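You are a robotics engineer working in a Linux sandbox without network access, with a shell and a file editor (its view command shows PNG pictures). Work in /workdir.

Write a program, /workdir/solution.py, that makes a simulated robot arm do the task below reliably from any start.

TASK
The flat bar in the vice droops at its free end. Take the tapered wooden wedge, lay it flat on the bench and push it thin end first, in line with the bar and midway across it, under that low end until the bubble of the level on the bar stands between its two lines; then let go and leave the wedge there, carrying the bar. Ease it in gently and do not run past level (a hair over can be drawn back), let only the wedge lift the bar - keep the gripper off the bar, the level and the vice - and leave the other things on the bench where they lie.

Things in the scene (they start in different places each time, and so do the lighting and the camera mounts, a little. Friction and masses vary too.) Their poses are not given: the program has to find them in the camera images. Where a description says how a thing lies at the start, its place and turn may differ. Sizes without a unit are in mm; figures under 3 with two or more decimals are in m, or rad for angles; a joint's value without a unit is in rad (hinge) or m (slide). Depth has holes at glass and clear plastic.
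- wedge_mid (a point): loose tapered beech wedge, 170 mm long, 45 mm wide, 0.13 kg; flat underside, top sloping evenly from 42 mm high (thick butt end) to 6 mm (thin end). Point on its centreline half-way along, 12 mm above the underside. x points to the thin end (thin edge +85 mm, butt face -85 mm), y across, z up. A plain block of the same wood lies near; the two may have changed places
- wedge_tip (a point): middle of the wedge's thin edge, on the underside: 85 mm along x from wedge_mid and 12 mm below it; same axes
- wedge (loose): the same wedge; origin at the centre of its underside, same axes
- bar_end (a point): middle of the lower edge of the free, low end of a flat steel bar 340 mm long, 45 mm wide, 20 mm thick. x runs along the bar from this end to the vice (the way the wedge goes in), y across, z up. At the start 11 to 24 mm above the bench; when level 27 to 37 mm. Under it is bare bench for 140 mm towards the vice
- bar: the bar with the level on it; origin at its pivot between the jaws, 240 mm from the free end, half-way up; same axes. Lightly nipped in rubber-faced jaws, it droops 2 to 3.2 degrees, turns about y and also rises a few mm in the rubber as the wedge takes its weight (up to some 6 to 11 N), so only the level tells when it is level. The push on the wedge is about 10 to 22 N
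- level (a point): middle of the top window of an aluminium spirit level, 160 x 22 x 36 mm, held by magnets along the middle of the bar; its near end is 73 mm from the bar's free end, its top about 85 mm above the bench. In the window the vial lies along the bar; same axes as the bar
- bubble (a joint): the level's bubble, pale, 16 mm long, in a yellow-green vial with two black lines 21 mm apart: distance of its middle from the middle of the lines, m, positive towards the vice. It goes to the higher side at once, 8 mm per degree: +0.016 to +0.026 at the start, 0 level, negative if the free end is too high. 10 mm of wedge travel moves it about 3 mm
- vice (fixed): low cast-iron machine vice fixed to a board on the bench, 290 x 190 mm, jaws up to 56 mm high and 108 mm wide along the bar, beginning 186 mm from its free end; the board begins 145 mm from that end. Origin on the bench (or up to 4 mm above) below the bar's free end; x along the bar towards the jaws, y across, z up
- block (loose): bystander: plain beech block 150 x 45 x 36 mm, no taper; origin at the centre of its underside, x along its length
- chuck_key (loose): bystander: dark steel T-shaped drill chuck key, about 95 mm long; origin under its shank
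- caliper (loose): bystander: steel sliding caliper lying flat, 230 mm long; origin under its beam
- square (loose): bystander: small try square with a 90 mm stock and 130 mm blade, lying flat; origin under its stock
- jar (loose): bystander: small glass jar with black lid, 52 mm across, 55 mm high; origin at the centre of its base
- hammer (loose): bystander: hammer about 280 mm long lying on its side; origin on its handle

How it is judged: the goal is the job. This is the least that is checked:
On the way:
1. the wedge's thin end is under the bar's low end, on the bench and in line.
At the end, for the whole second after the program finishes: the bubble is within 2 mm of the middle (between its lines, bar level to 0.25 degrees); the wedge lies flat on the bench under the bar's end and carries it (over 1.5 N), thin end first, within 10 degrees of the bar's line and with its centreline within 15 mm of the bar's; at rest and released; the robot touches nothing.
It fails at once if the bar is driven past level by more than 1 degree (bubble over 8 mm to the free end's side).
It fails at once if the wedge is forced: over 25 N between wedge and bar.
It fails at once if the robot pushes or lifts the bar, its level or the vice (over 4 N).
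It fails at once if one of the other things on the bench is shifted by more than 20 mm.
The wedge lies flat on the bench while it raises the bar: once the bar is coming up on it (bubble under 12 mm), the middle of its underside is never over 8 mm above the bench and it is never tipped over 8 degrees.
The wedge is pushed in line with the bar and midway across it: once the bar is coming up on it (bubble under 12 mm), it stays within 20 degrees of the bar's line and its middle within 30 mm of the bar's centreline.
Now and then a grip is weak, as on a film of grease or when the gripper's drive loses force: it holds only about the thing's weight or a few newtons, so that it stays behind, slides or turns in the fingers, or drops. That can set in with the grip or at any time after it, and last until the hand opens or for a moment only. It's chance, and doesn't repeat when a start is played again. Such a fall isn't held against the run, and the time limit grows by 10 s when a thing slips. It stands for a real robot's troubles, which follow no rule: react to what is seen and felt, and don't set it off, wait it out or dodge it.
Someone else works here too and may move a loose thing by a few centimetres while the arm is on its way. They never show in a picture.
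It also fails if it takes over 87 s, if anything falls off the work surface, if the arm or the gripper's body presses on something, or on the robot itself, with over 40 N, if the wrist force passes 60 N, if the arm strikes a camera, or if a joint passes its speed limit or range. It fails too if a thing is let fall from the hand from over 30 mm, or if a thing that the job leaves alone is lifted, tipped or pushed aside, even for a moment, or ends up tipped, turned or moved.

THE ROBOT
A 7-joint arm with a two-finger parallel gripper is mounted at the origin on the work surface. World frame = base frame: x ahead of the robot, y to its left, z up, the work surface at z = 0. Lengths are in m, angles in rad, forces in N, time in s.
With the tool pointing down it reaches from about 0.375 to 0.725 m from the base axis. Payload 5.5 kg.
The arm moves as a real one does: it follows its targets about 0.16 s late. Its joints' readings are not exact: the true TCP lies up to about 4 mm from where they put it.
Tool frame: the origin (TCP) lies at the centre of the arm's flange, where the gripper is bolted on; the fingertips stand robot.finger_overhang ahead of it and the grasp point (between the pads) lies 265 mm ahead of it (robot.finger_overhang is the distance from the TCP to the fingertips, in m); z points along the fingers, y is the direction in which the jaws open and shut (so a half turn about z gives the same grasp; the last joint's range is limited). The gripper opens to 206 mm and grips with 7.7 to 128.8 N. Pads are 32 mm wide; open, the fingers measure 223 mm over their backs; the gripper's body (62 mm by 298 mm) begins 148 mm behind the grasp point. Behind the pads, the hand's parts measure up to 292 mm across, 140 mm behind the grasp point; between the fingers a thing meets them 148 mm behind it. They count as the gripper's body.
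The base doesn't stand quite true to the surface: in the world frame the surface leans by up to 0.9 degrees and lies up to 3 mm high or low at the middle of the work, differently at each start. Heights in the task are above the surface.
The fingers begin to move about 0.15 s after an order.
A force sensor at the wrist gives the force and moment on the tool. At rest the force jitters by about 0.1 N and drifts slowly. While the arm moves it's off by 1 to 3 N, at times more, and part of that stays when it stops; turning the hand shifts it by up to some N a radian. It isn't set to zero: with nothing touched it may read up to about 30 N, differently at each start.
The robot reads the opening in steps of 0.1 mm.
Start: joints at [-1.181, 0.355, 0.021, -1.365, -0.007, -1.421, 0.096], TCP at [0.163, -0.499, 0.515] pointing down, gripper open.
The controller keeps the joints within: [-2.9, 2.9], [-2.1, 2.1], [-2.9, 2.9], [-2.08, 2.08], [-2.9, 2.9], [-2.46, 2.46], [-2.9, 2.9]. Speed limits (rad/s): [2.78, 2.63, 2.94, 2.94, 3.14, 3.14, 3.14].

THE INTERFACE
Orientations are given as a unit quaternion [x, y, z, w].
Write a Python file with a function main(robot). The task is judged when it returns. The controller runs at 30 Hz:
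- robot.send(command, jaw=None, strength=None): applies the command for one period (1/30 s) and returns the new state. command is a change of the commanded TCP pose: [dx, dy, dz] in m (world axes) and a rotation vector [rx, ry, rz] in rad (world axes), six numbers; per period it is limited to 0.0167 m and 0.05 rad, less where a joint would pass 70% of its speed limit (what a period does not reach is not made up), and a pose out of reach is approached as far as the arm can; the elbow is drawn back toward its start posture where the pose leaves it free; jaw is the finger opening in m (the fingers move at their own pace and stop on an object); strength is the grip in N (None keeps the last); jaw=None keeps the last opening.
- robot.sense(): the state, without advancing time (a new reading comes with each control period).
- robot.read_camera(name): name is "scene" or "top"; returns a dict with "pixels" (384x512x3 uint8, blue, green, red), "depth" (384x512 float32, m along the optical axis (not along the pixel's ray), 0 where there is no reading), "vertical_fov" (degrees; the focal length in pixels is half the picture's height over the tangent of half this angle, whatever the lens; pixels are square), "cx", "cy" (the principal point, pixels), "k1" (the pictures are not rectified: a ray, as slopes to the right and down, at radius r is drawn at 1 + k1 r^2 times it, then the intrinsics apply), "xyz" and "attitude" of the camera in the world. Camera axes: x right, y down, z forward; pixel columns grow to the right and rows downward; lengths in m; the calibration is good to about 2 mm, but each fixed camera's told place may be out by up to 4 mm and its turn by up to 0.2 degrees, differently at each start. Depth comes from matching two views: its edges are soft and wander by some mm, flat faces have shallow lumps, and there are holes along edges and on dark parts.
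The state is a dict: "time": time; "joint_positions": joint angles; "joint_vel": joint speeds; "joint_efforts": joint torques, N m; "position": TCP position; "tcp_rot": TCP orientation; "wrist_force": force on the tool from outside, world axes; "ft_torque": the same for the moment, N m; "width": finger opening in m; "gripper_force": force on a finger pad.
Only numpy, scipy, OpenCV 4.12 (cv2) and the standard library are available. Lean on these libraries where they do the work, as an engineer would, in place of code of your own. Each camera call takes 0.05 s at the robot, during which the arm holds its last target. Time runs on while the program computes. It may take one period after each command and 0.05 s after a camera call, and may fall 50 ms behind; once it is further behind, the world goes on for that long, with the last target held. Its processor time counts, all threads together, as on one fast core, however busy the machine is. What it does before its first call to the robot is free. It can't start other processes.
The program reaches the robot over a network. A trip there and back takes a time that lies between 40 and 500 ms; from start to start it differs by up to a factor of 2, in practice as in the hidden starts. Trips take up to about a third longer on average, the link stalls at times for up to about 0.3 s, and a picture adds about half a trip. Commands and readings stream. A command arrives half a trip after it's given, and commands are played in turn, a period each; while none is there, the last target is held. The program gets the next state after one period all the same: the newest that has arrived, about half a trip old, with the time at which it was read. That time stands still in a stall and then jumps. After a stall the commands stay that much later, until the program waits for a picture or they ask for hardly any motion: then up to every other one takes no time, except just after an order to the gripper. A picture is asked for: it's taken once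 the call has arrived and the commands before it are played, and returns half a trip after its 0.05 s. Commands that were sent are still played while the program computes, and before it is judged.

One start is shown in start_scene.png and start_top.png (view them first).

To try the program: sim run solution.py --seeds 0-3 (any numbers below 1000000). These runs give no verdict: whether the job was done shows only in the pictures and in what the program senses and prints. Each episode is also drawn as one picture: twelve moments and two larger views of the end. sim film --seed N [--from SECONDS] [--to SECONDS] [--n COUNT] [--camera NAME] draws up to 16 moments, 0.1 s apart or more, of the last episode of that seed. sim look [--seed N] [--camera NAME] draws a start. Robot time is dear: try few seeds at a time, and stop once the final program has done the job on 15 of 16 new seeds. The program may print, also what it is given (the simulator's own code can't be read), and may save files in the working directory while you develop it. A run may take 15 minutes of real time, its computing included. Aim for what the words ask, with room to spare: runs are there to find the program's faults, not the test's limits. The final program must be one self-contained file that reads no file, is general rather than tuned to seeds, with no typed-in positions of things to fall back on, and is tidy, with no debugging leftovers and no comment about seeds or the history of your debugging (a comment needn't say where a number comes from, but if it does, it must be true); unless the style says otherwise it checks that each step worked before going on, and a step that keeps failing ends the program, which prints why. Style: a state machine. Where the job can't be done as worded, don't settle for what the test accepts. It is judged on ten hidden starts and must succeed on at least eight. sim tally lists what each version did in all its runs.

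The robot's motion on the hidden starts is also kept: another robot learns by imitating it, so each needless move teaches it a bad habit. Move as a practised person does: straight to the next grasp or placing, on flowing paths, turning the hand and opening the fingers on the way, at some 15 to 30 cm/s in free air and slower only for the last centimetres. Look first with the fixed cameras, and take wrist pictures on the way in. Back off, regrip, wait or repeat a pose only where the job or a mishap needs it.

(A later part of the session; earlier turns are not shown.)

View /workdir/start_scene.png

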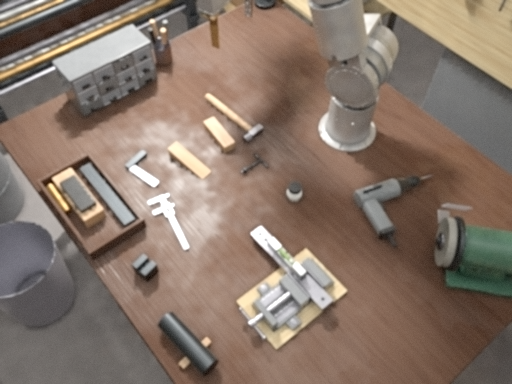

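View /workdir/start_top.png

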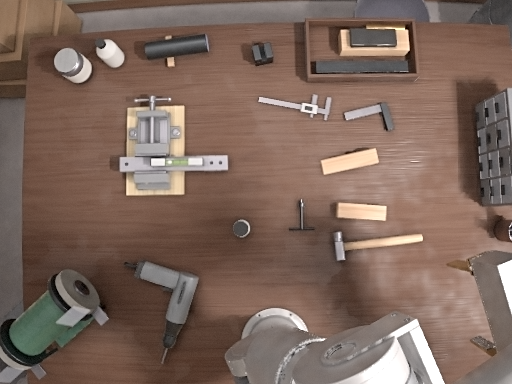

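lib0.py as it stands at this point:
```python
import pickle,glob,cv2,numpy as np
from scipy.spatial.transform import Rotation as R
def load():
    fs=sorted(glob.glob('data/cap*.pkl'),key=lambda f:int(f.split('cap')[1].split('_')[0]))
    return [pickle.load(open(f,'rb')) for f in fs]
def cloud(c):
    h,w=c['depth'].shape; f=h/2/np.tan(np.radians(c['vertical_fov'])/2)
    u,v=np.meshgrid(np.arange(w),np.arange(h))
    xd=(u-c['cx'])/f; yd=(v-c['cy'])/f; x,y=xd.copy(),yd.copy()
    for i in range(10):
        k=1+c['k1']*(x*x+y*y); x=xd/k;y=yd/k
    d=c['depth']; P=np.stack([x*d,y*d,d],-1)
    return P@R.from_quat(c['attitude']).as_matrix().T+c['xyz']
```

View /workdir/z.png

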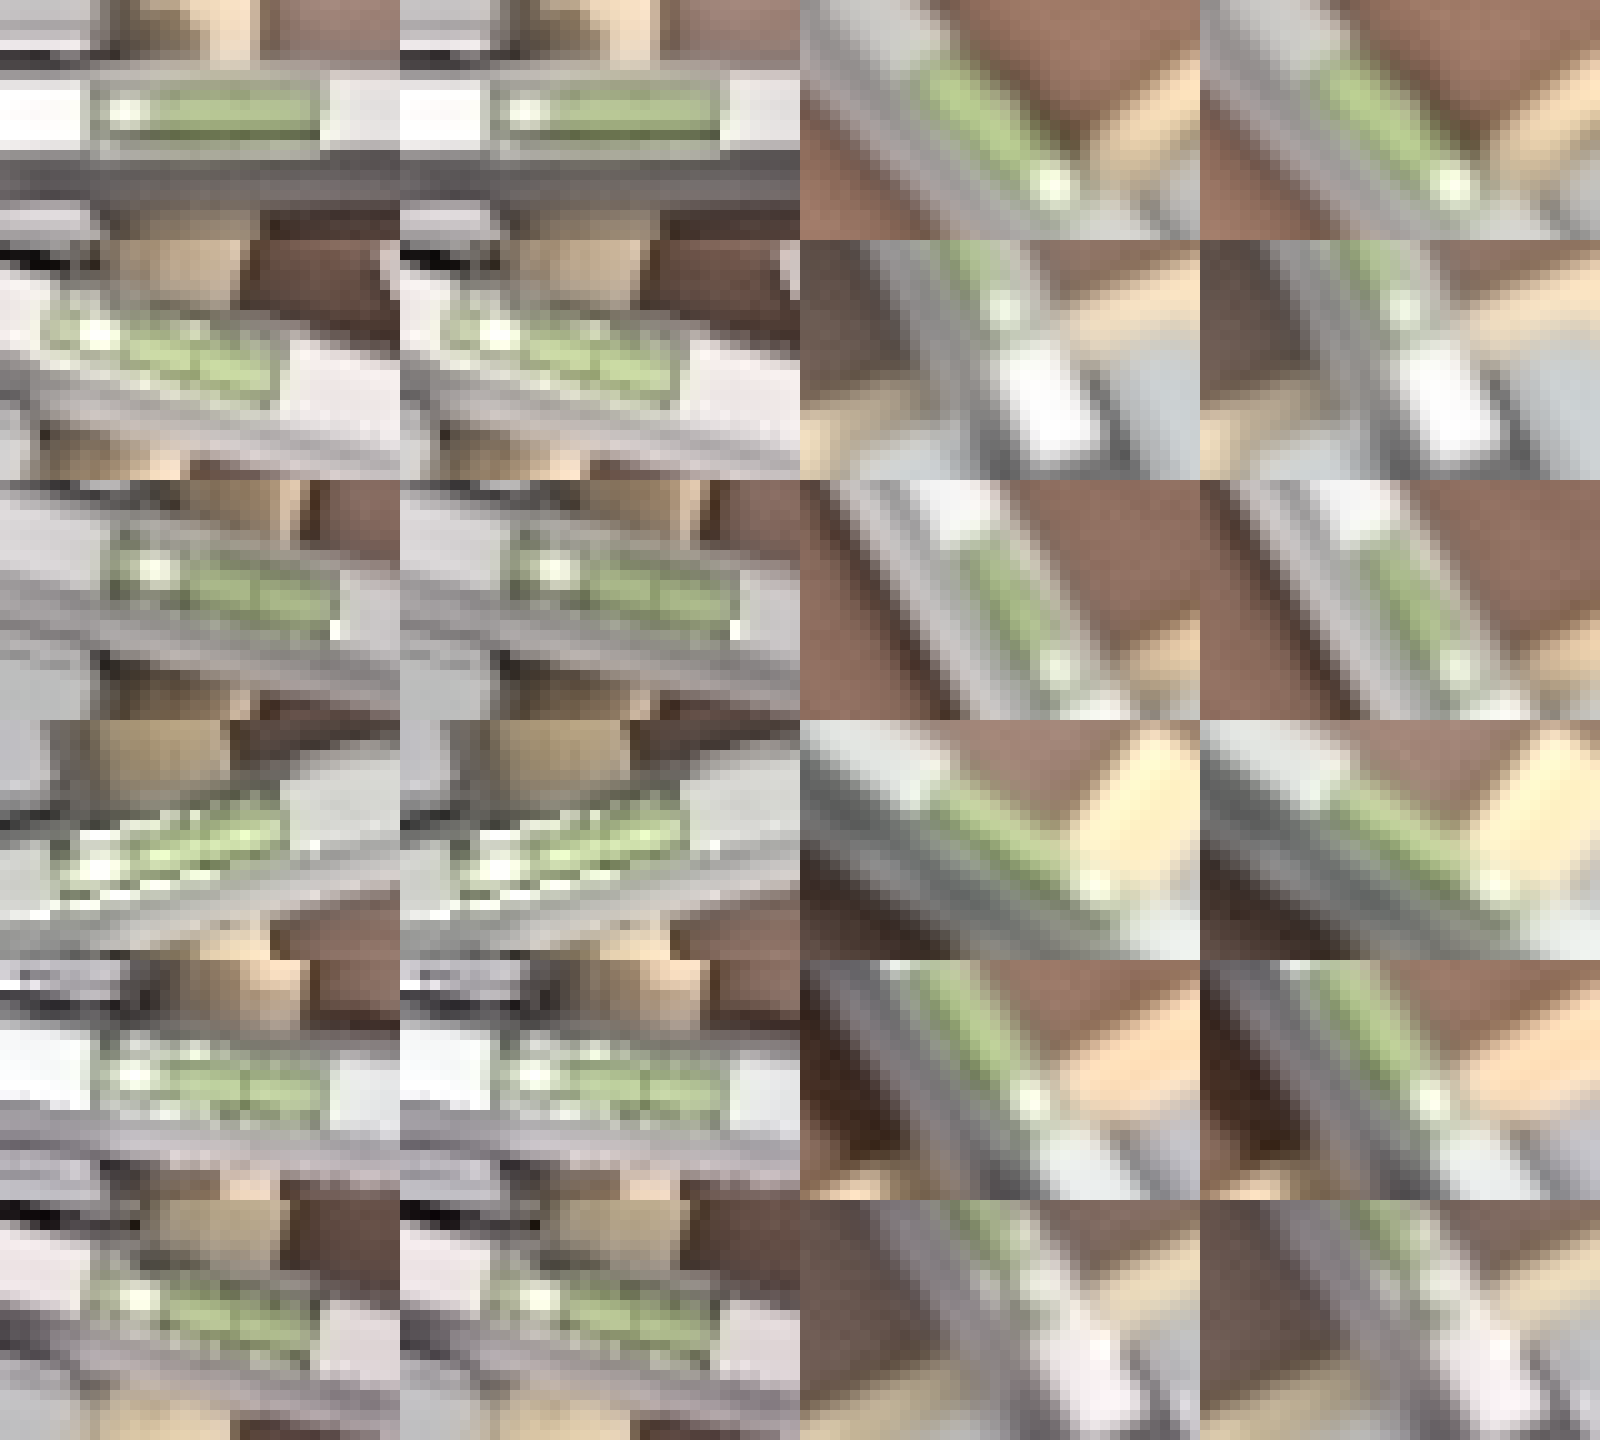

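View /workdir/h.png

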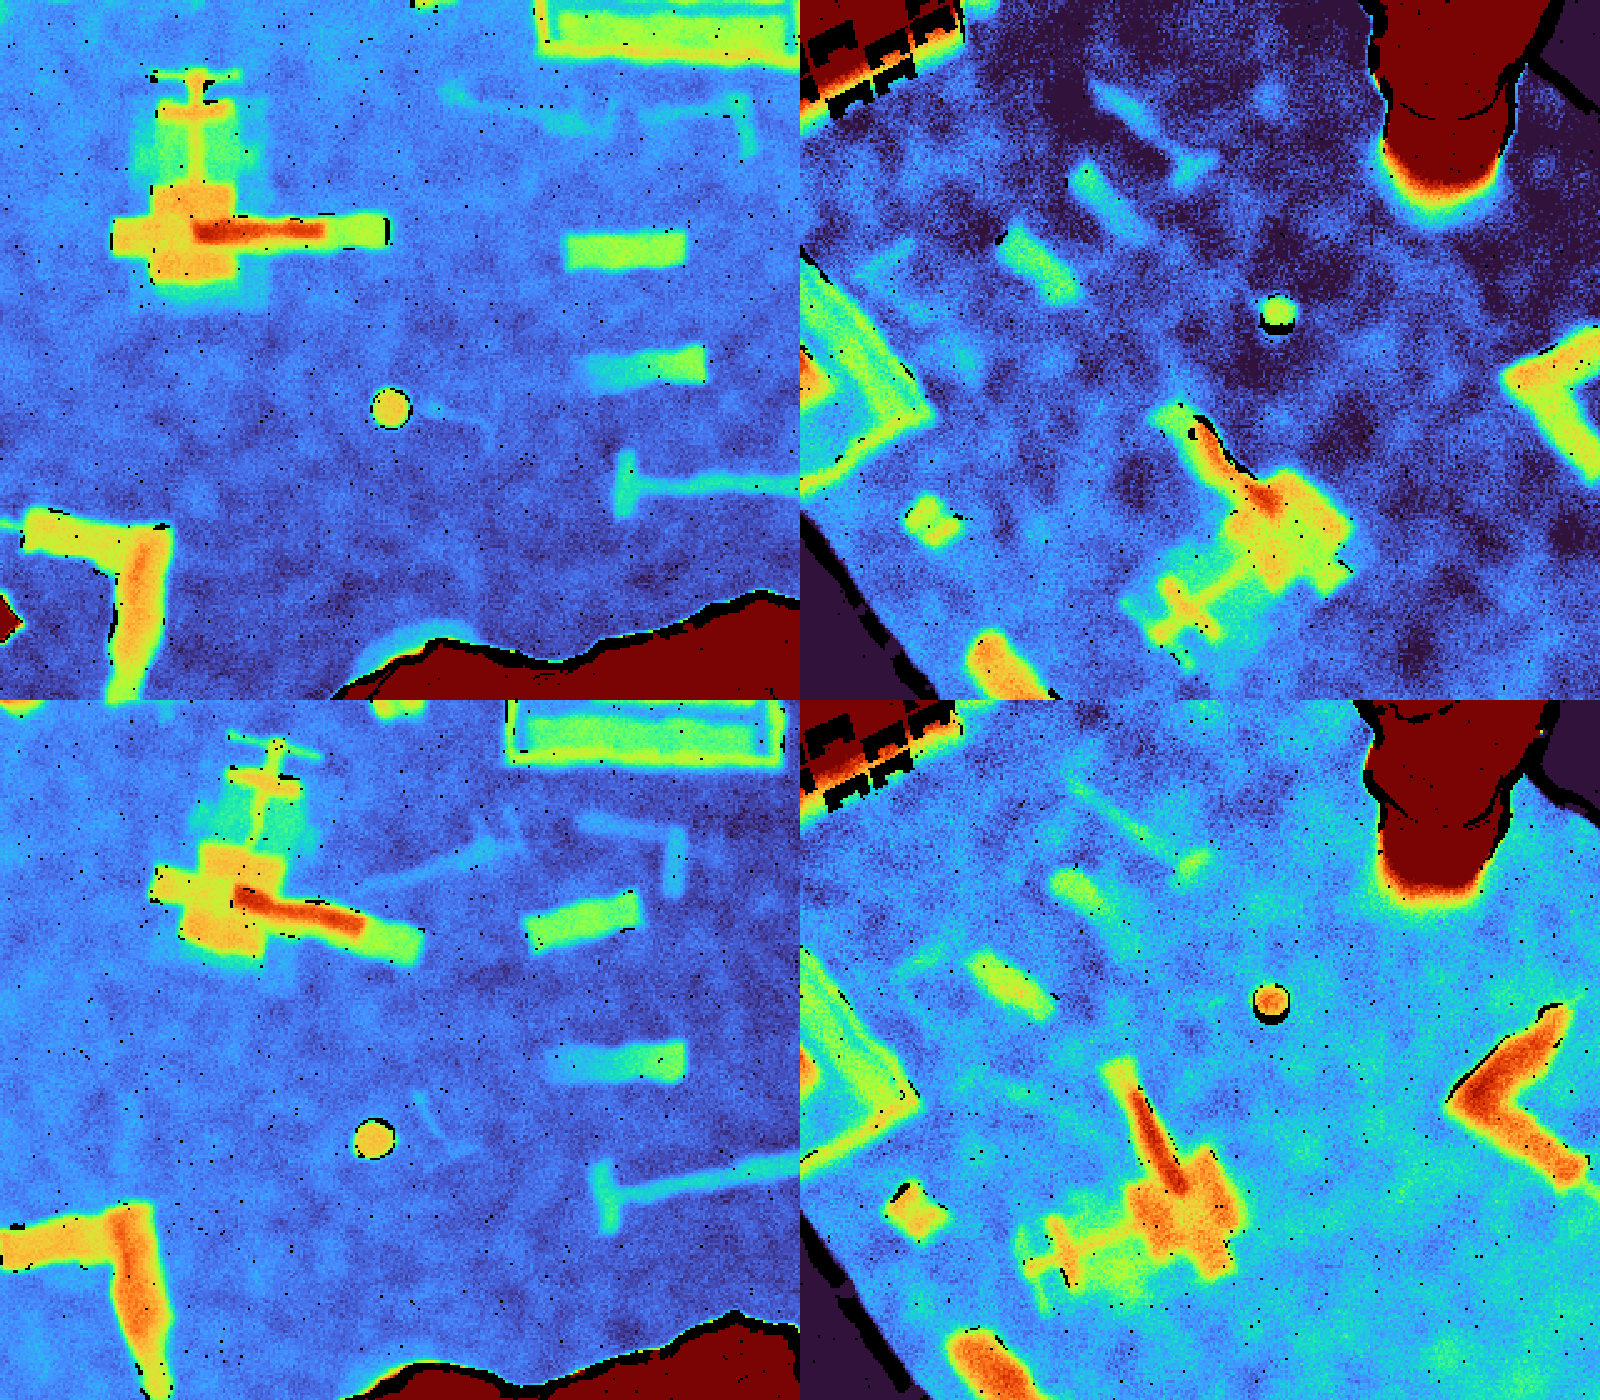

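```bash
cd /workdir; time sim look --seed 6 --camera top; ls pics; for s in $(seq 7 29); do sim look --seed $s --camera top >/dev/null; done; ls pics; python3 -c "
import cv2,glob;print(cv2.imread(glob.glob('pics/*')[0]).shape)"
```

```text
picture: /workdir/pics/look_1.png
look_1.png
look_1.png
look_10.png
look_11.png
look_12.png
look_13.png
look_14.png
look_15.png
look_16.png
look_17.png
look_18.png
look_19.png
look_2.png
look_20.png
look_21.png
look_22.png
look_23.png
look_24.png
look_3.png
look_4.png
look_5.png
look_6.png
look_7.png
look_8.png
look_9.png
(384, 512, 3)

real	0m2.425s
user	0m0.038s
sys	0m0.008s
```

```bash
cd /workdir; python3 -c "
import cv2,numpy as np
ims=[cv2.imread(f'pics/look_{i}.png')[60:290,70:470].copy() for i in range(1,25)]
for i,m in enumerate(ims): cv2.putText(m,str(i+6),(5,20),0,.7,(0,255,255),2)
cv2.imwrite('m.png',np.vstack([np.hstack(ims[i:i+4]) for i in range(0,24,4)]))"
```

View /workdir/m.png

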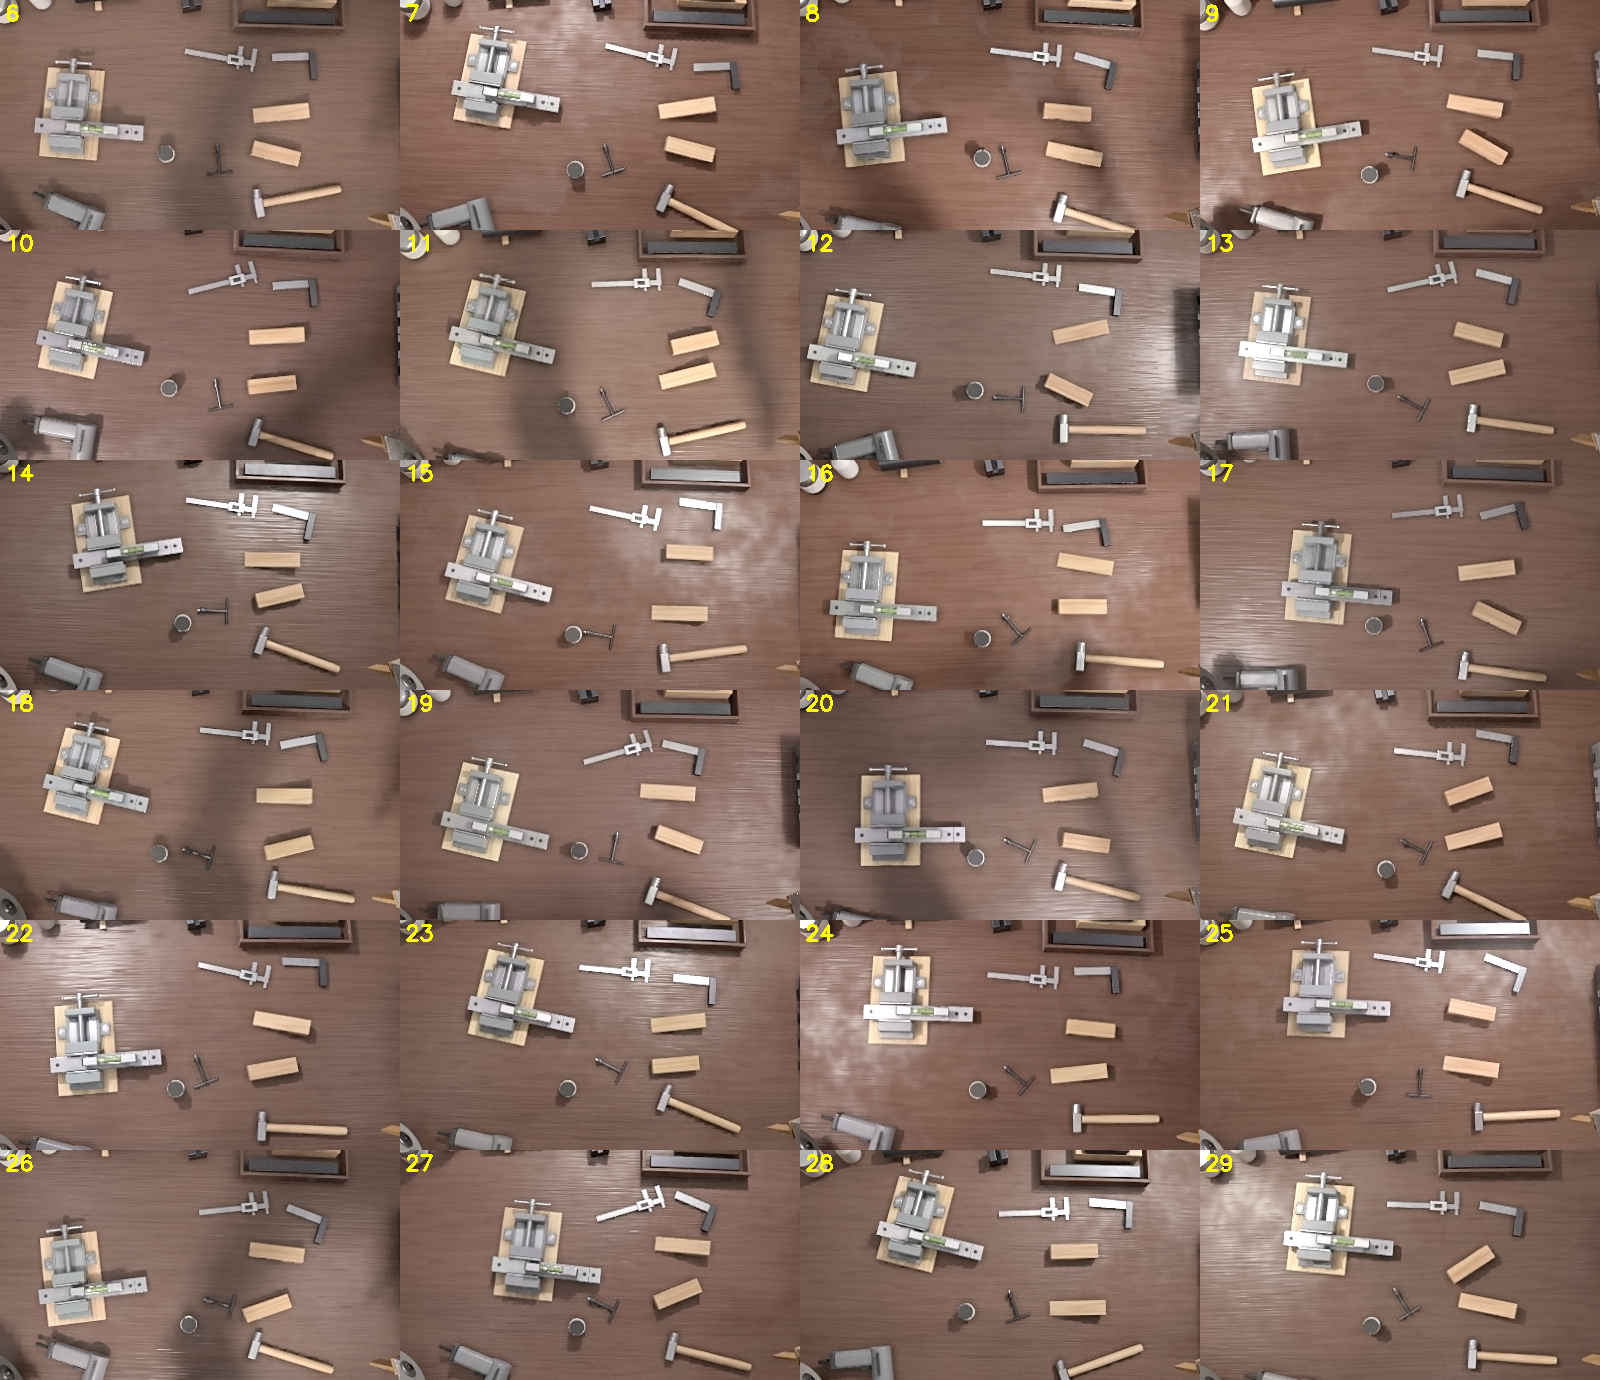

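```bash
cd /workdir; sim look --seed 19 --camera scene; python3 -c "
import cv2,numpy as np
ims=[cv2.resize(cv2.imread(f'pics/look_{i-5}.png')[130:260,100:340],None,fx=3,fy=3,interpolation=cv2.INTER_CUBIC) for i in (19,12,6)]
ims.append(cv2.resize(cv2.imread(f'pics/look_25.png')[150:280,170:410],None,fx=3,fy=3,interpolation=cv2.INTER_CUBIC))
cv2.imwrite('m.png',np.vstack([np.hstack(ims[i:i+2]) for i in (0,2)]))"; mkdir looks; for i in $(seq 1 24); do mv pics/look_$i.png looks/top$((i+5)).png; done; for s in $(seq 30 101); do f=$(sim look --seed $s --camera top | awk '/picture/{print $2}'); mv $f looks/top$s.png; done; ls looks | wc -l
python3 -c "
import cv2,numpy as np
ims=[cv2.imread(f'looks/top{i}.png')[110:270,130:396].copy() for i in range(30,102)]
for i,m in enumerate(ims): cv2.putText(m,str(i+30),(5,20),0,.7,(0,255,255),2)
cv2.imwrite('m2.png',np.vstack([np.hstack(ims[i:i+7]) for i in range(0,70,7)]))"
```

View /workdir/m.png

View /workdir/m2.png

```text
picture: /workdir/pics/look_25.png
96
```

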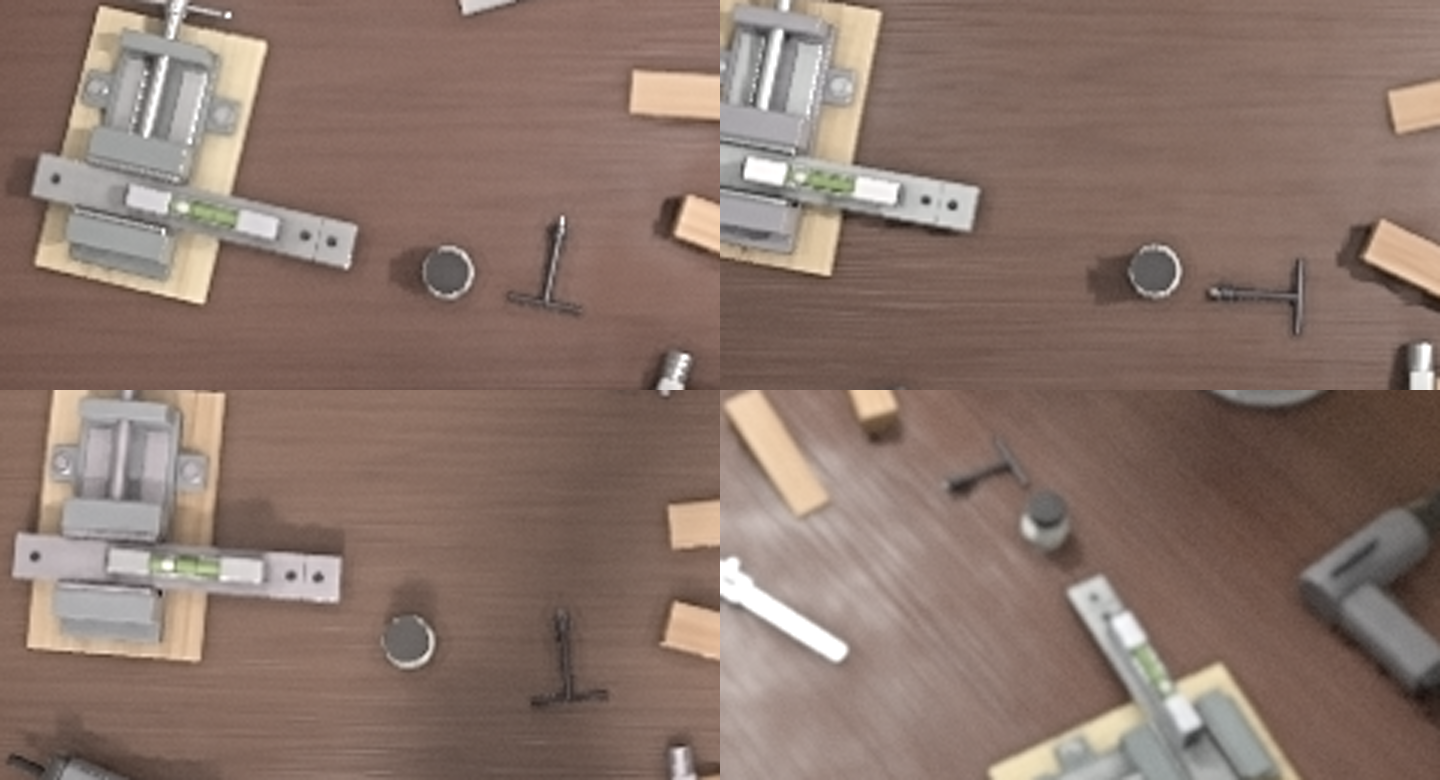

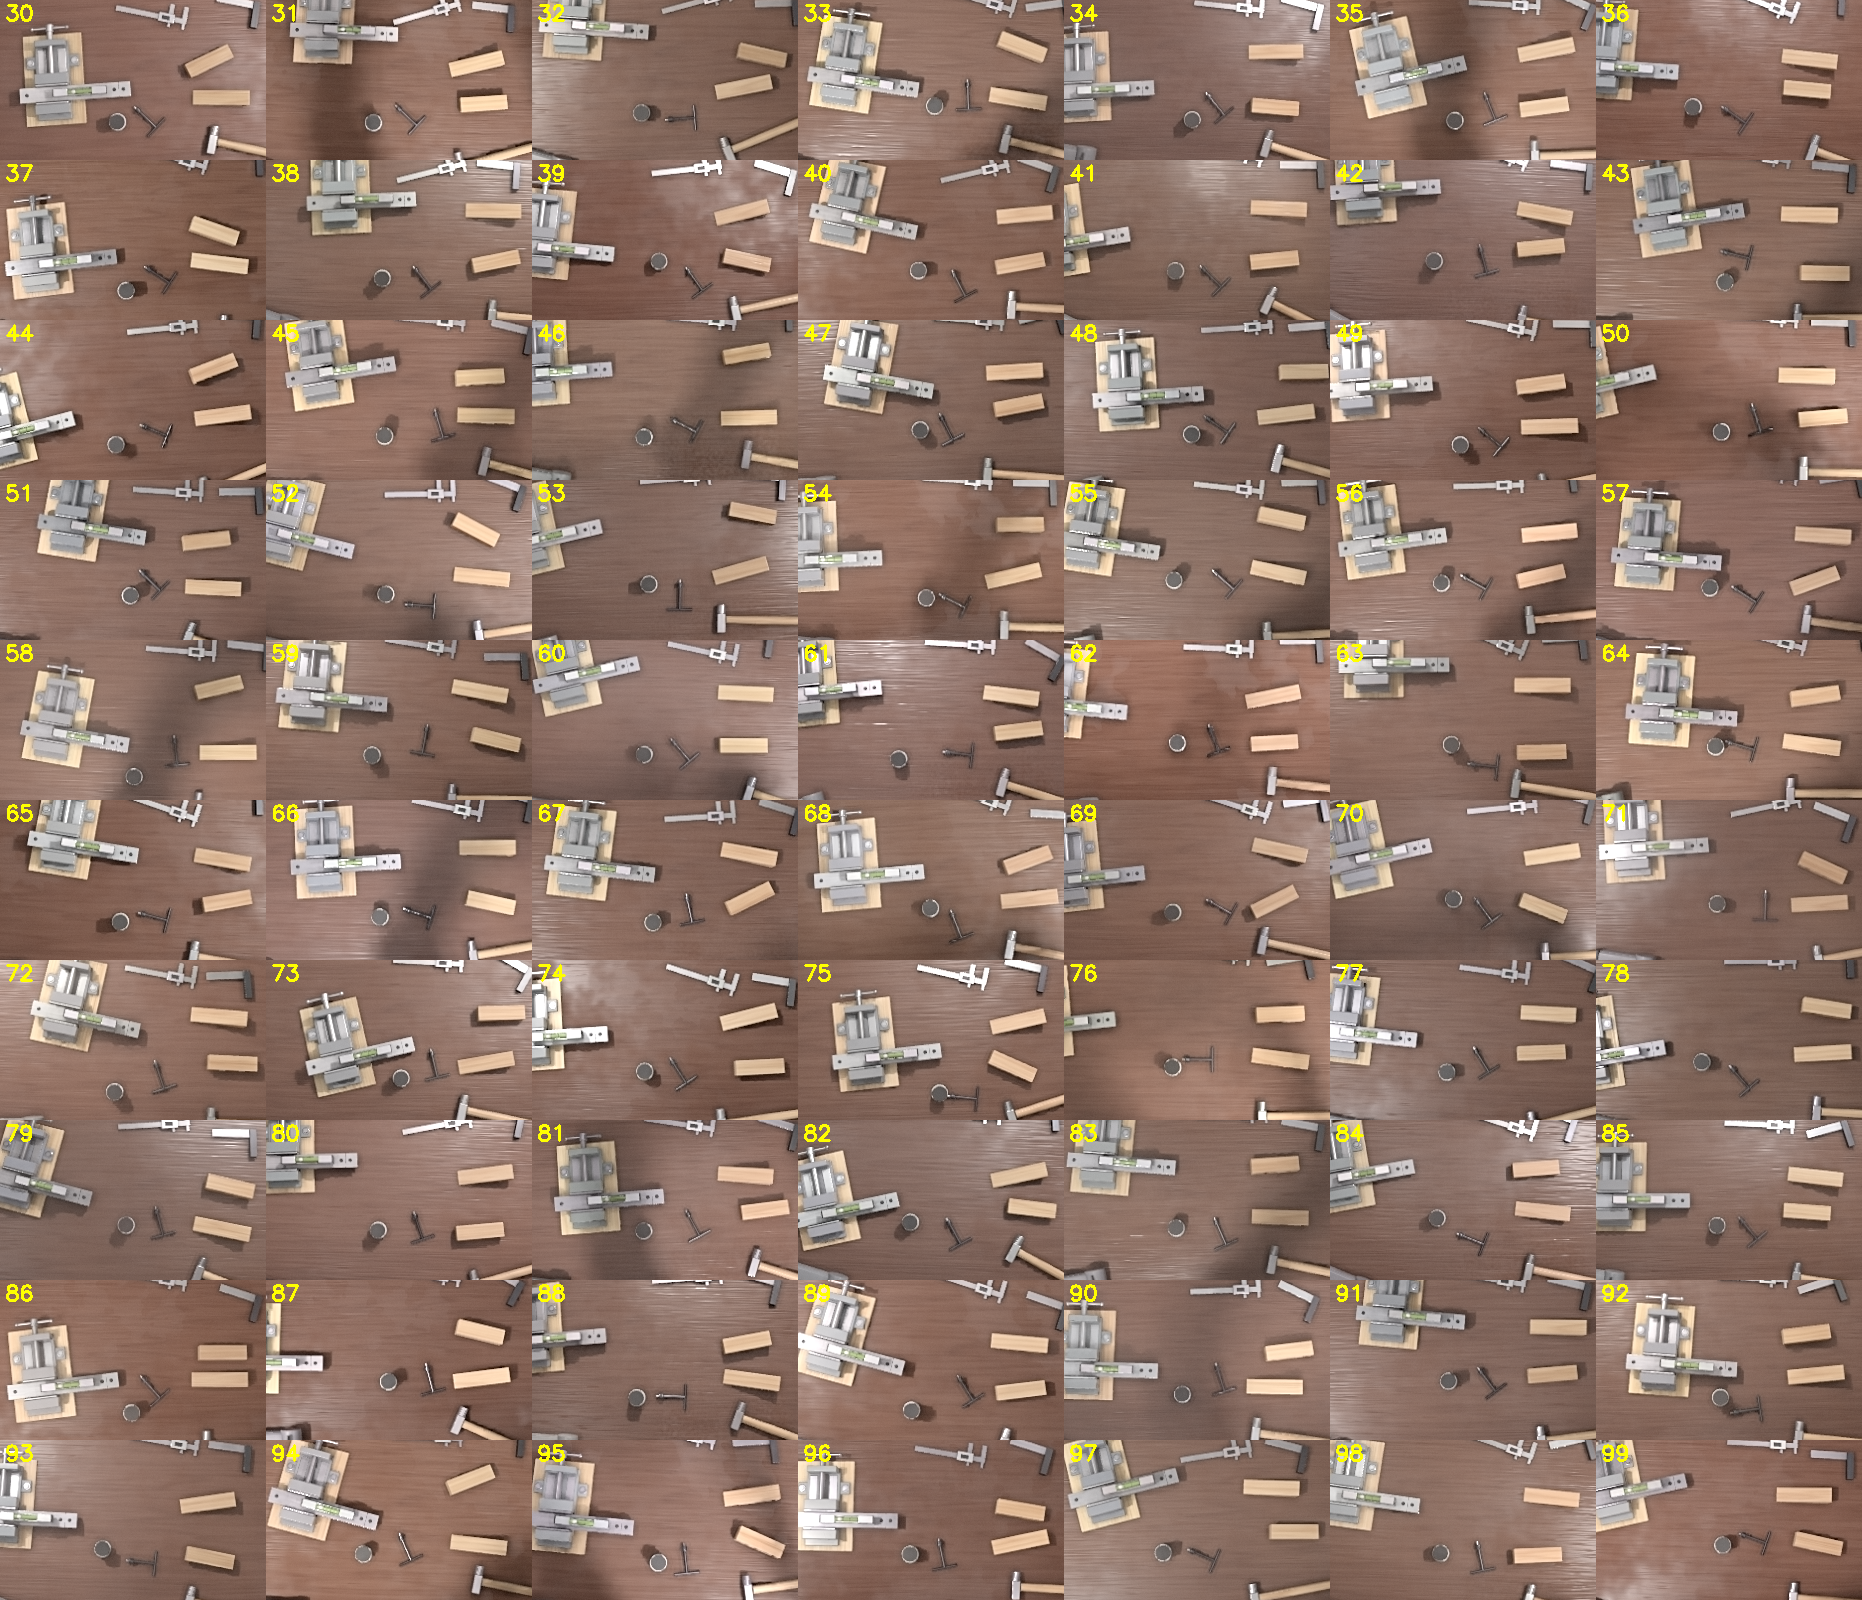

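```bash
cd /workdir; cat > exp1.py <<'E'
import numpy as np, pickle
from scipy.spatial.transform import Rotation as R
def main(robot):
    s=robot.sense(); st={'p':s['position'].copy(),'R':R.from_quat(s['tcp_rot'])}; log=[]; pics=[]
    def go(p,Rn,T,jaw=None):
        n=int(T*30); p0=st['p'].copy(); rv=(Rn*st['R'].inv()).as_rotvec(); a0=0
        for i in range(1,n+1):
            t=i/n; a=t**3*(10-15*t+6*t*t)
            s=robot.send(np.r_[(p-p0)*(a-a0),rv*(a-a0)],jaw=jaw); a0=a; log.append(s)
        st['p']=np.array(p);st['R']=Rn
        for i in range(15): s=robot.send(np.zeros(6)); log.append(s)
        print(np.round(s['position']-p,4),np.round((R.from_quat(s['tcp_rot'])*Rn.inv()).as_rotvec(),4),np.round(s['joint_positions'],2),np.round(s['wrist_force'],1),s['width'])
        pics.append((s,robot.read_camera('top'),robot.read_camera('scene')))
    def pose(tip,yaw,tilt):
        Rn=R.from_euler('z',yaw)*R.from_euler('y',-tilt)*R.from_euler('y',np.pi)
        return np.array(tip)-Rn.apply([0,0,.2769]),Rn
    print(st['R'].as_matrix())
    h=np.pi/2
    go(*pose([.45,-.35,.10],h,0),2.2,.075)
    go(*pose([.45,-.35,.10],h,.3),1)
    go(*pose([.59,0.0,.09],h,0),2.2,.045)
    go(*pose([.59,0.0,.09],h,.3),1)
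    go(*pose([.47,0.08,.09],h,.3),1.2)
    go(*pose([.47,0.08,.09],h,0),1)
    go(*pose([.50,0.1,.70],h,1.5),4)
    p,Rn=pose([.50,0.1,.70],h,1.5)
    go(p,Rn*R.from_euler('z',1.4),2.5)
    pickle.dump((log,pics),open('data/exp1.pkl','wb'))
E
sim run exp1.py --seeds 0; python3 -c "
import pickle,cv2,numpy as np
log,p=pickle.load(open('data/exp1.pkl','rb'))
a=[x[1]['pixels'] for x in p]+[p[1][2]['pixels'],p[2][2]['pixels'],p[3][2]['pixels'],p[6][2]['pixels']]
cv2.imwrite('m.png',np.vstack([np.hstack(a[i:i+3]) for i in (0,3,6,9)]))"
```

View /workdir/m.png

```text
seed 0: ran (25.92 s)
  peaks (forces smoothed over 0.04 s; joint_speed as a share of its limit): {'wrist_N': 2.04, 'joint_speed': 0.65}
  printed:
    [[ 3.09652341e-01 -9.50849814e-01 -2.42596736e-04]
     [-9.50849375e-01 -3.09652431e-01  9.15529731e-04]
     [-9.45651943e-04 -5.28229694e-05 -9.99999551e-01]]
    [-0.0001  0.      0.0006] [-0.0006 -0.0003  0.0004] [-0.61  0.53  0.05 -1.48 -0.03 -1.13  1.01] [  7.7  10.7 -19.5] 0.075007
    [ 0.0004  0.0001 -0.0003] [-0.0013  0.0004  0.0002] [-0.86  0.72  0.2  -1.16  0.1  -1.47  0.85] [  7.3  10.6 -17.9] 0.075007
    [-0.0003 -0.0017  0.0005] [-0.0024 -0.0001 -0.0023] [ 0.02  0.57  0.09 -1.44 -0.06 -1.13  1.69] [  7.4  10.7 -19. ] 0.045047
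    [-0.0003 -0.0002  0.0003] [-0.0019  0.0007 -0.0005] [-0.27  0.6   0.18 -1.39  0.21 -1.2   1.38] [  7.7  10.4 -17.5] 0.045047
    [ 0.0003 -0.0007  0.0004] [-0.0009  0.0007 -0.0019] [-0.1   0.38  0.09 -1.77  0.31 -1.02  1.39] [  7.7  10.6 -17.7] 0.045047
    [ 0.0002 -0.0006  0.0003] [ 0.0004 -0.0008 -0.0016] [ 0.28  0.38 -0.02 -1.77  0.01 -0.99  1.83] [  7.3  10.8 -19.5] 0.045047
    [ 0.0004 -0.0007  0.0008] [ 0.0009 -0.0028  0.0003] [-0.94  0.5   0.54 -0.9   1.36 -2.08  1.79] [  7.5   6.8 -13.7] 0.045047
    [-0.0231  0.011  -0.0429] [ 0.0218 -0.1006 -0.0243] [-0.71  0.5   0.07 -1.03  1.51 -2.2   2.89] [ 10.9   5.9 -20. ] 0.045047
seed 0 drawn, picture: /workdir/pics/film_7_0.png
1 run
```

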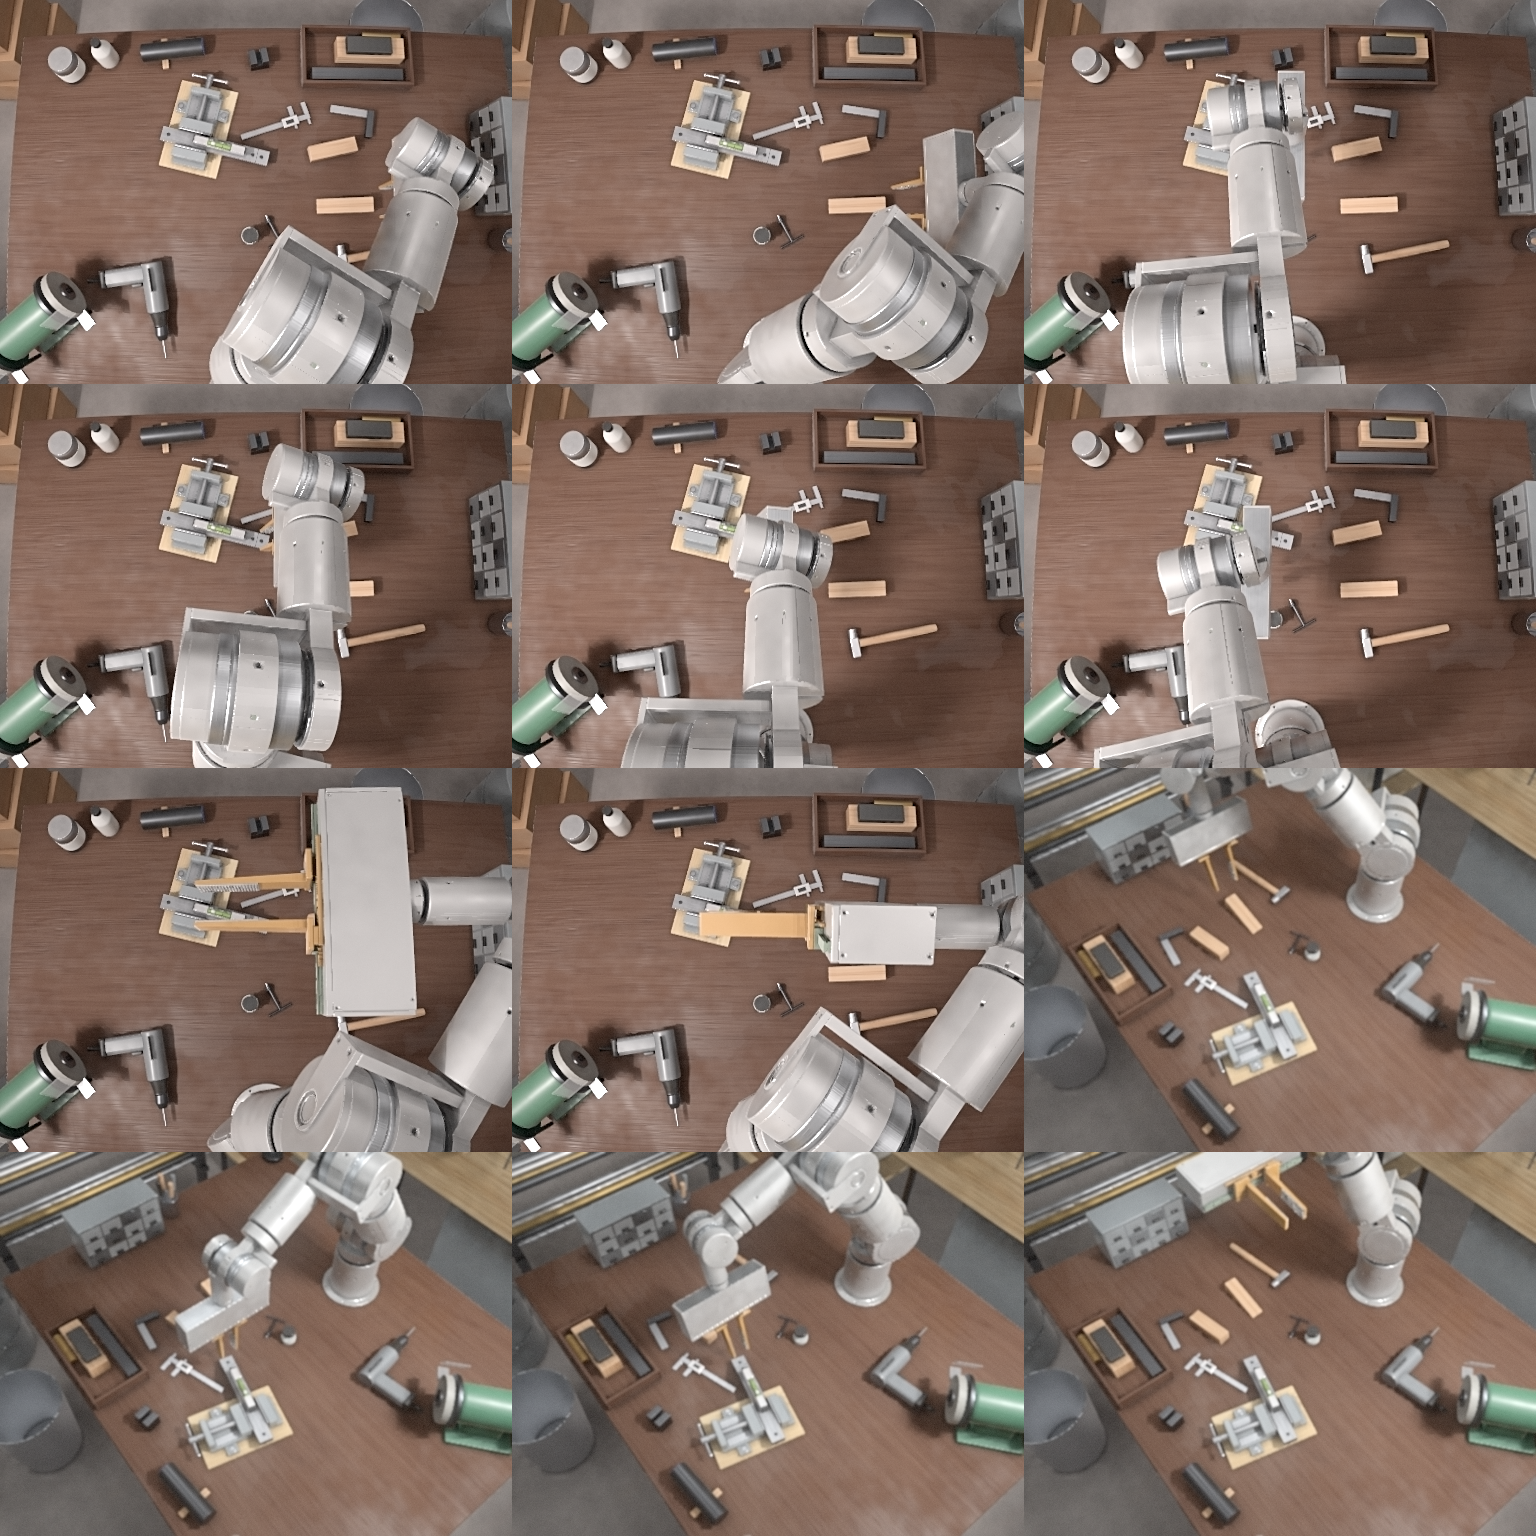

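```bash
cd /workdir; cat > k.py <<'E'
from lib0 import *
from scipy.optimize import least_squares
log,p=pickle.load(open('data/exp1.pkl','rb'))
L=log[::10]
def fk(q,d,sg):
    T=R.identity();P=np.zeros(3)
    for i,(ax,l) in enumerate(zip('zyzyzyz',[d[0],0,d[1],0,d[2],0,d[3]])):
        T=T*R.from_euler(ax,q[i]*sg[i]);P=P+T.apply([0,0,l])
    return P
for sg in([1,1,1,-1,1,-1,1],[1,1,1,-1,-1,-1,1],[1,1,-1,-1,1,-1,1]):
    r=least_squares(lambda d:np.concatenate([fk(s['joint_positions'],d,sg)-s['position'] for s in L]),[.3,.4,.4,.1]);print(r.x,np.abs(r.fun).max())
F=np.array([np.r_[s['time'],s['wrist_force'],s['ft_torque']] for s in log]);np.set_printoptions(precision=3,suppress=True);print(F[150:260:4])
for d in load():
  for n in ('top','scene'):
    P=cloud(d[n][0]).reshape(-1,3);m=(P[:,0]>.3)&(P[:,0]<.8)&(abs(P[:,1])<.4)&(abs(P[:,2])<.03)
    Q=P[m];A=np.c_[Q[:,0]-.55,Q[:,1],np.ones(len(Q))];k=np.ones(len(Q),bool)
    for t in(.01,.006,.005,.005,.005): c=np.linalg.lstsq(A[k],Q[k,2],rcond=None)[0];k=abs(A@c-Q[:,2])<t*(1 if n=='top' else 2)
    print(n,np.degrees(c[:2]),c[2]*1000,np.std((A@c-Q[:,2])[k])*1000)
E
python3 k.py
```

View /workdir/pics/film_7_0.png

```text
[0.23282719 0.50368691 0.35061907 0.15621268] 0.06913249891191947
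[ 0.39230078  0.16020813  0.48997369 -0.07014638] 0.16207435298714035
[0.15868293 0.74986357 0.20211086 0.35160899] 0.19526178321167198
[[  6.275   5.877   9.509 -17.539  -0.471  -0.092   0.061]
 [  6.392   7.042   9.473 -18.055  -0.43   -0.078   0.057]
 [  6.542   5.705   8.223 -17.858  -0.342  -0.082   0.07 ]
 [  6.675   7.866   9.296 -17.35   -0.263  -0.074   0.08 ]
 [  6.8     6.952   9.639 -18.86   -0.128  -0.091   0.082]
 [  6.933   7.403  11.147 -16.941   0.019  -0.118   0.082]
 [  7.058   7.117  10.782 -17.618   0.14   -0.121   0.085]
 [  7.2     7.688  11.274 -18.112   0.266  -0.219   0.089]
 [  7.333   8.173  11.173 -18.902   0.379  -0.094   0.105]
 [  7.475   7.258  12.694 -18.814   0.438  -0.131   0.111]
 [  7.608   8.326  12.167 -19.729   0.521  -0.191   0.118]
 [  7.725   7.004  12.283 -19.536   0.52   -0.088   0.129]
 [  7.867   8.061  11.176 -18.836   0.46   -0.131   0.115]
 [  8.      7.299  10.753 -19.263   0.437  -0.103   0.121]
 [  8.142   7.424  10.744 -18.956   0.433  -0.099   0.127]
 [  8.917   7.458  10.779 -19.143   0.433  -0.098   0.115]
 [  9.067   7.453  10.585 -19.149   0.429  -0.113   0.116]
 [  9.183   7.559  10.148 -18.883   0.377  -0.104   0.12 ]
 [  9.325   7.838  12.294 -18.851   0.513  -0.097   0.114]
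 [  9.45    7.5    11.311 -18.238   0.299  -0.093   0.102]
 [  9.592   8.607  10.826 -17.818   0.099  -0.111   0.089]
 [  9.717   7.     10.133 -18.705  -0.161  -0.13    0.07 ]
 [  9.858   6.858  10.436 -17.979  -0.28   -0.1     0.06 ]
 [  9.992   7.043  10.612 -18.272  -0.472  -0.106   0.053]
 [ 10.125   7.963  10.871 -18.138  -0.471  -0.118   0.048]
 [ 10.267   7.373  10.694 -17.844  -0.443  -0.118   0.039]
 [ 11.075   7.332  10.661 -17.821  -0.466  -0.1     0.042]
 [ 11.208   7.384  11.05  -17.819  -0.446  -0.114   0.039]]
top [0.866 0.111] 1.1814544874387831 2.451308038384892
scene [1.294 0.309] -4.142680490032618 4.843596130851172
top [0.003 0.56 ] -0.2994185538896571 2.454258885106845
scene [-0.094  0.68 ] 9.266640367317645 4.7364321951991
top [0.369 0.595] -3.049267780206388 2.423605598479588
scene [0.329 0.965] -6.978025940385628 4.832684559733178
top [-0.846  0.141] -7.517304309921523 2.444585439368731
scene [-0.743 -0.105] 1.9421359072626017 4.628039286337188
top [0.006 0.781] -4.304353196117467 2.4437525451200854
scene [-0.156  0.71 ] 5.275614127833433 4.671107351209041
top [-0.515 -0.138] 1.8935192420588798 2.4634375392499885
scene [-0.265 -0.233] -0.3033871337123424 4.807441893741832
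```

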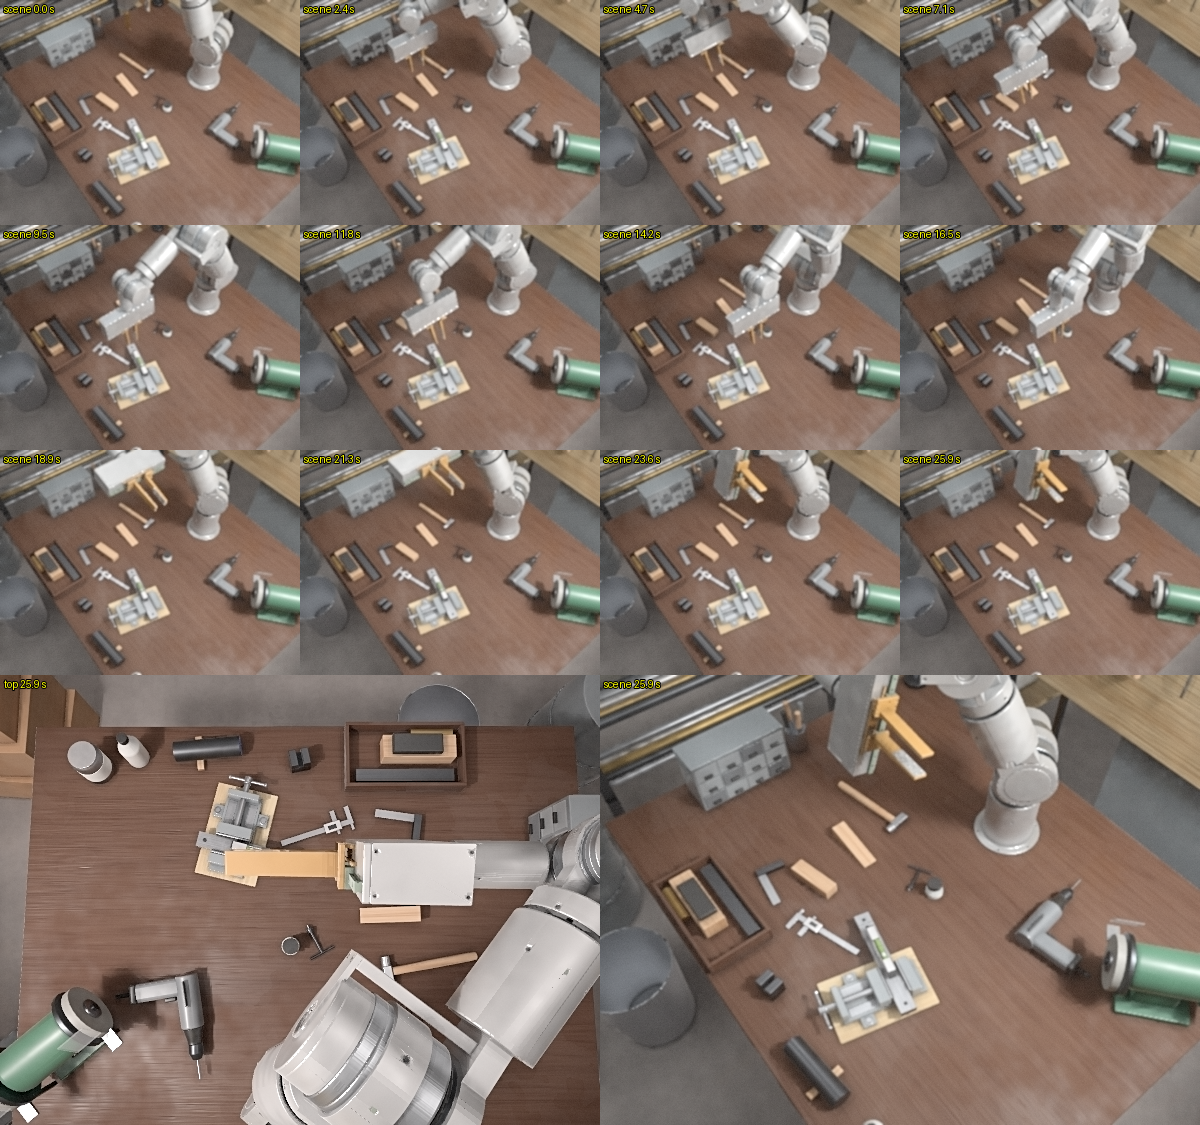

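```bash
cd /workdir; cat > k.py <<'E'
from lib0 import *
import itertools
log,p=pickle.load(open('data/exp1.pkl','rb'))
L=log[::10]
Q=np.array([s['joint_positions'] for s in L]);P=np.array([s['position'] for s in L]);RR=R.from_quat([s['tcp_rot'] for s in L])
res=[]
for sg in itertools.product([1,-1],repeat=7):
    T=R.identity(len(L));Ts=[T]
    for i,ax in enumerate('zyzyzyz'): T=T*R.from_euler(ax,Q[:,i]*sg[i]);Ts.append(T)
    E=T.inv()*RR;res.append(((E*E[0].inv()).magnitude().max(),sg,Ts))
res.sort(key=lambda r:r[0]);e,sg,Ts=res[0];print(e,sg)
np.set_printoptions(precision=4,suppress=True)
A=np.stack([Ts[i].apply([0,0,1.]).ravel() for i in(0,2,4,6)],1);d=np.linalg.lstsq(A,P.ravel(),rcond=None)[0];print(d,abs(A@d-P.ravel()).max())
E
python3 k.py
cat > percep.py <<'E'
import cv2
import numpy as np
from scipy import ndimage, optimize
from scipy.spatial.transform import Rotation

WEDGE_LENGTH, WEDGE_WIDTH, WEDGE_THICK, WEDGE_THIN = 0.170, 0.045, 0.042, 0.006
WEDGE_SLOPE = (WEDGE_THICK - WEDGE_THIN) / WEDGE_LENGTH
BAR_WIDTH, VIAL_FROM_END = 0.045, 0.153

def axes(yaw):
    return np.array([np.cos(yaw), np.sin(yaw)]), np.array([-np.sin(yaw), np.cos(yaw)])

class View:
    def __init__(self, shot):
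        self.pixels = shot["pixels"].astype(np.float32)
        self.depth = shot["depth"]
        self.focal = self.depth.shape[0] / 2 / np.tan(np.radians(shot["vertical_fov"]) / 2)
        self.centre = np.array([shot["cx"], shot["cy"]])
        self.k1 = shot["k1"]
        self.origin = np.asarray(shot["xyz"])
        self.rot = Rotation.from_quat(shot["attitude"]).as_matrix()
    def project(self, points):
        local = (points - self.origin) @ self.rot
        slope = local[..., :2] / local[..., 2:]
        slope = slope * (1 + self.k1 * (slope ** 2).sum(-1, keepdims=True))
        return slope * self.focal + self.centre, local[..., 2]
    def colour(self, points):
        uv = self.project(points)[0].astype(np.float32)
        return cv2.remap(self.pixels, uv, None, cv2.INTER_LINEAR, borderMode=cv2.BORDER_REPLICATE)
E
cat > v3.py <<'E'
from lib0 import *
from percep import *
D=load()
import matplotlib
E
python3 v3.py
```

```text
8.220894534841012e-16 (1, 1, 1, -1, 1, -1, 1)
[0.2328 0.5037 0.3506 0.1562] 0.0691324989010772
Traceback (most recent call last):
  File "/workdir/v3.py", line 4, in <module>
    import matplotlib
ModuleNotFoundError: No module named 'matplotlib'
```

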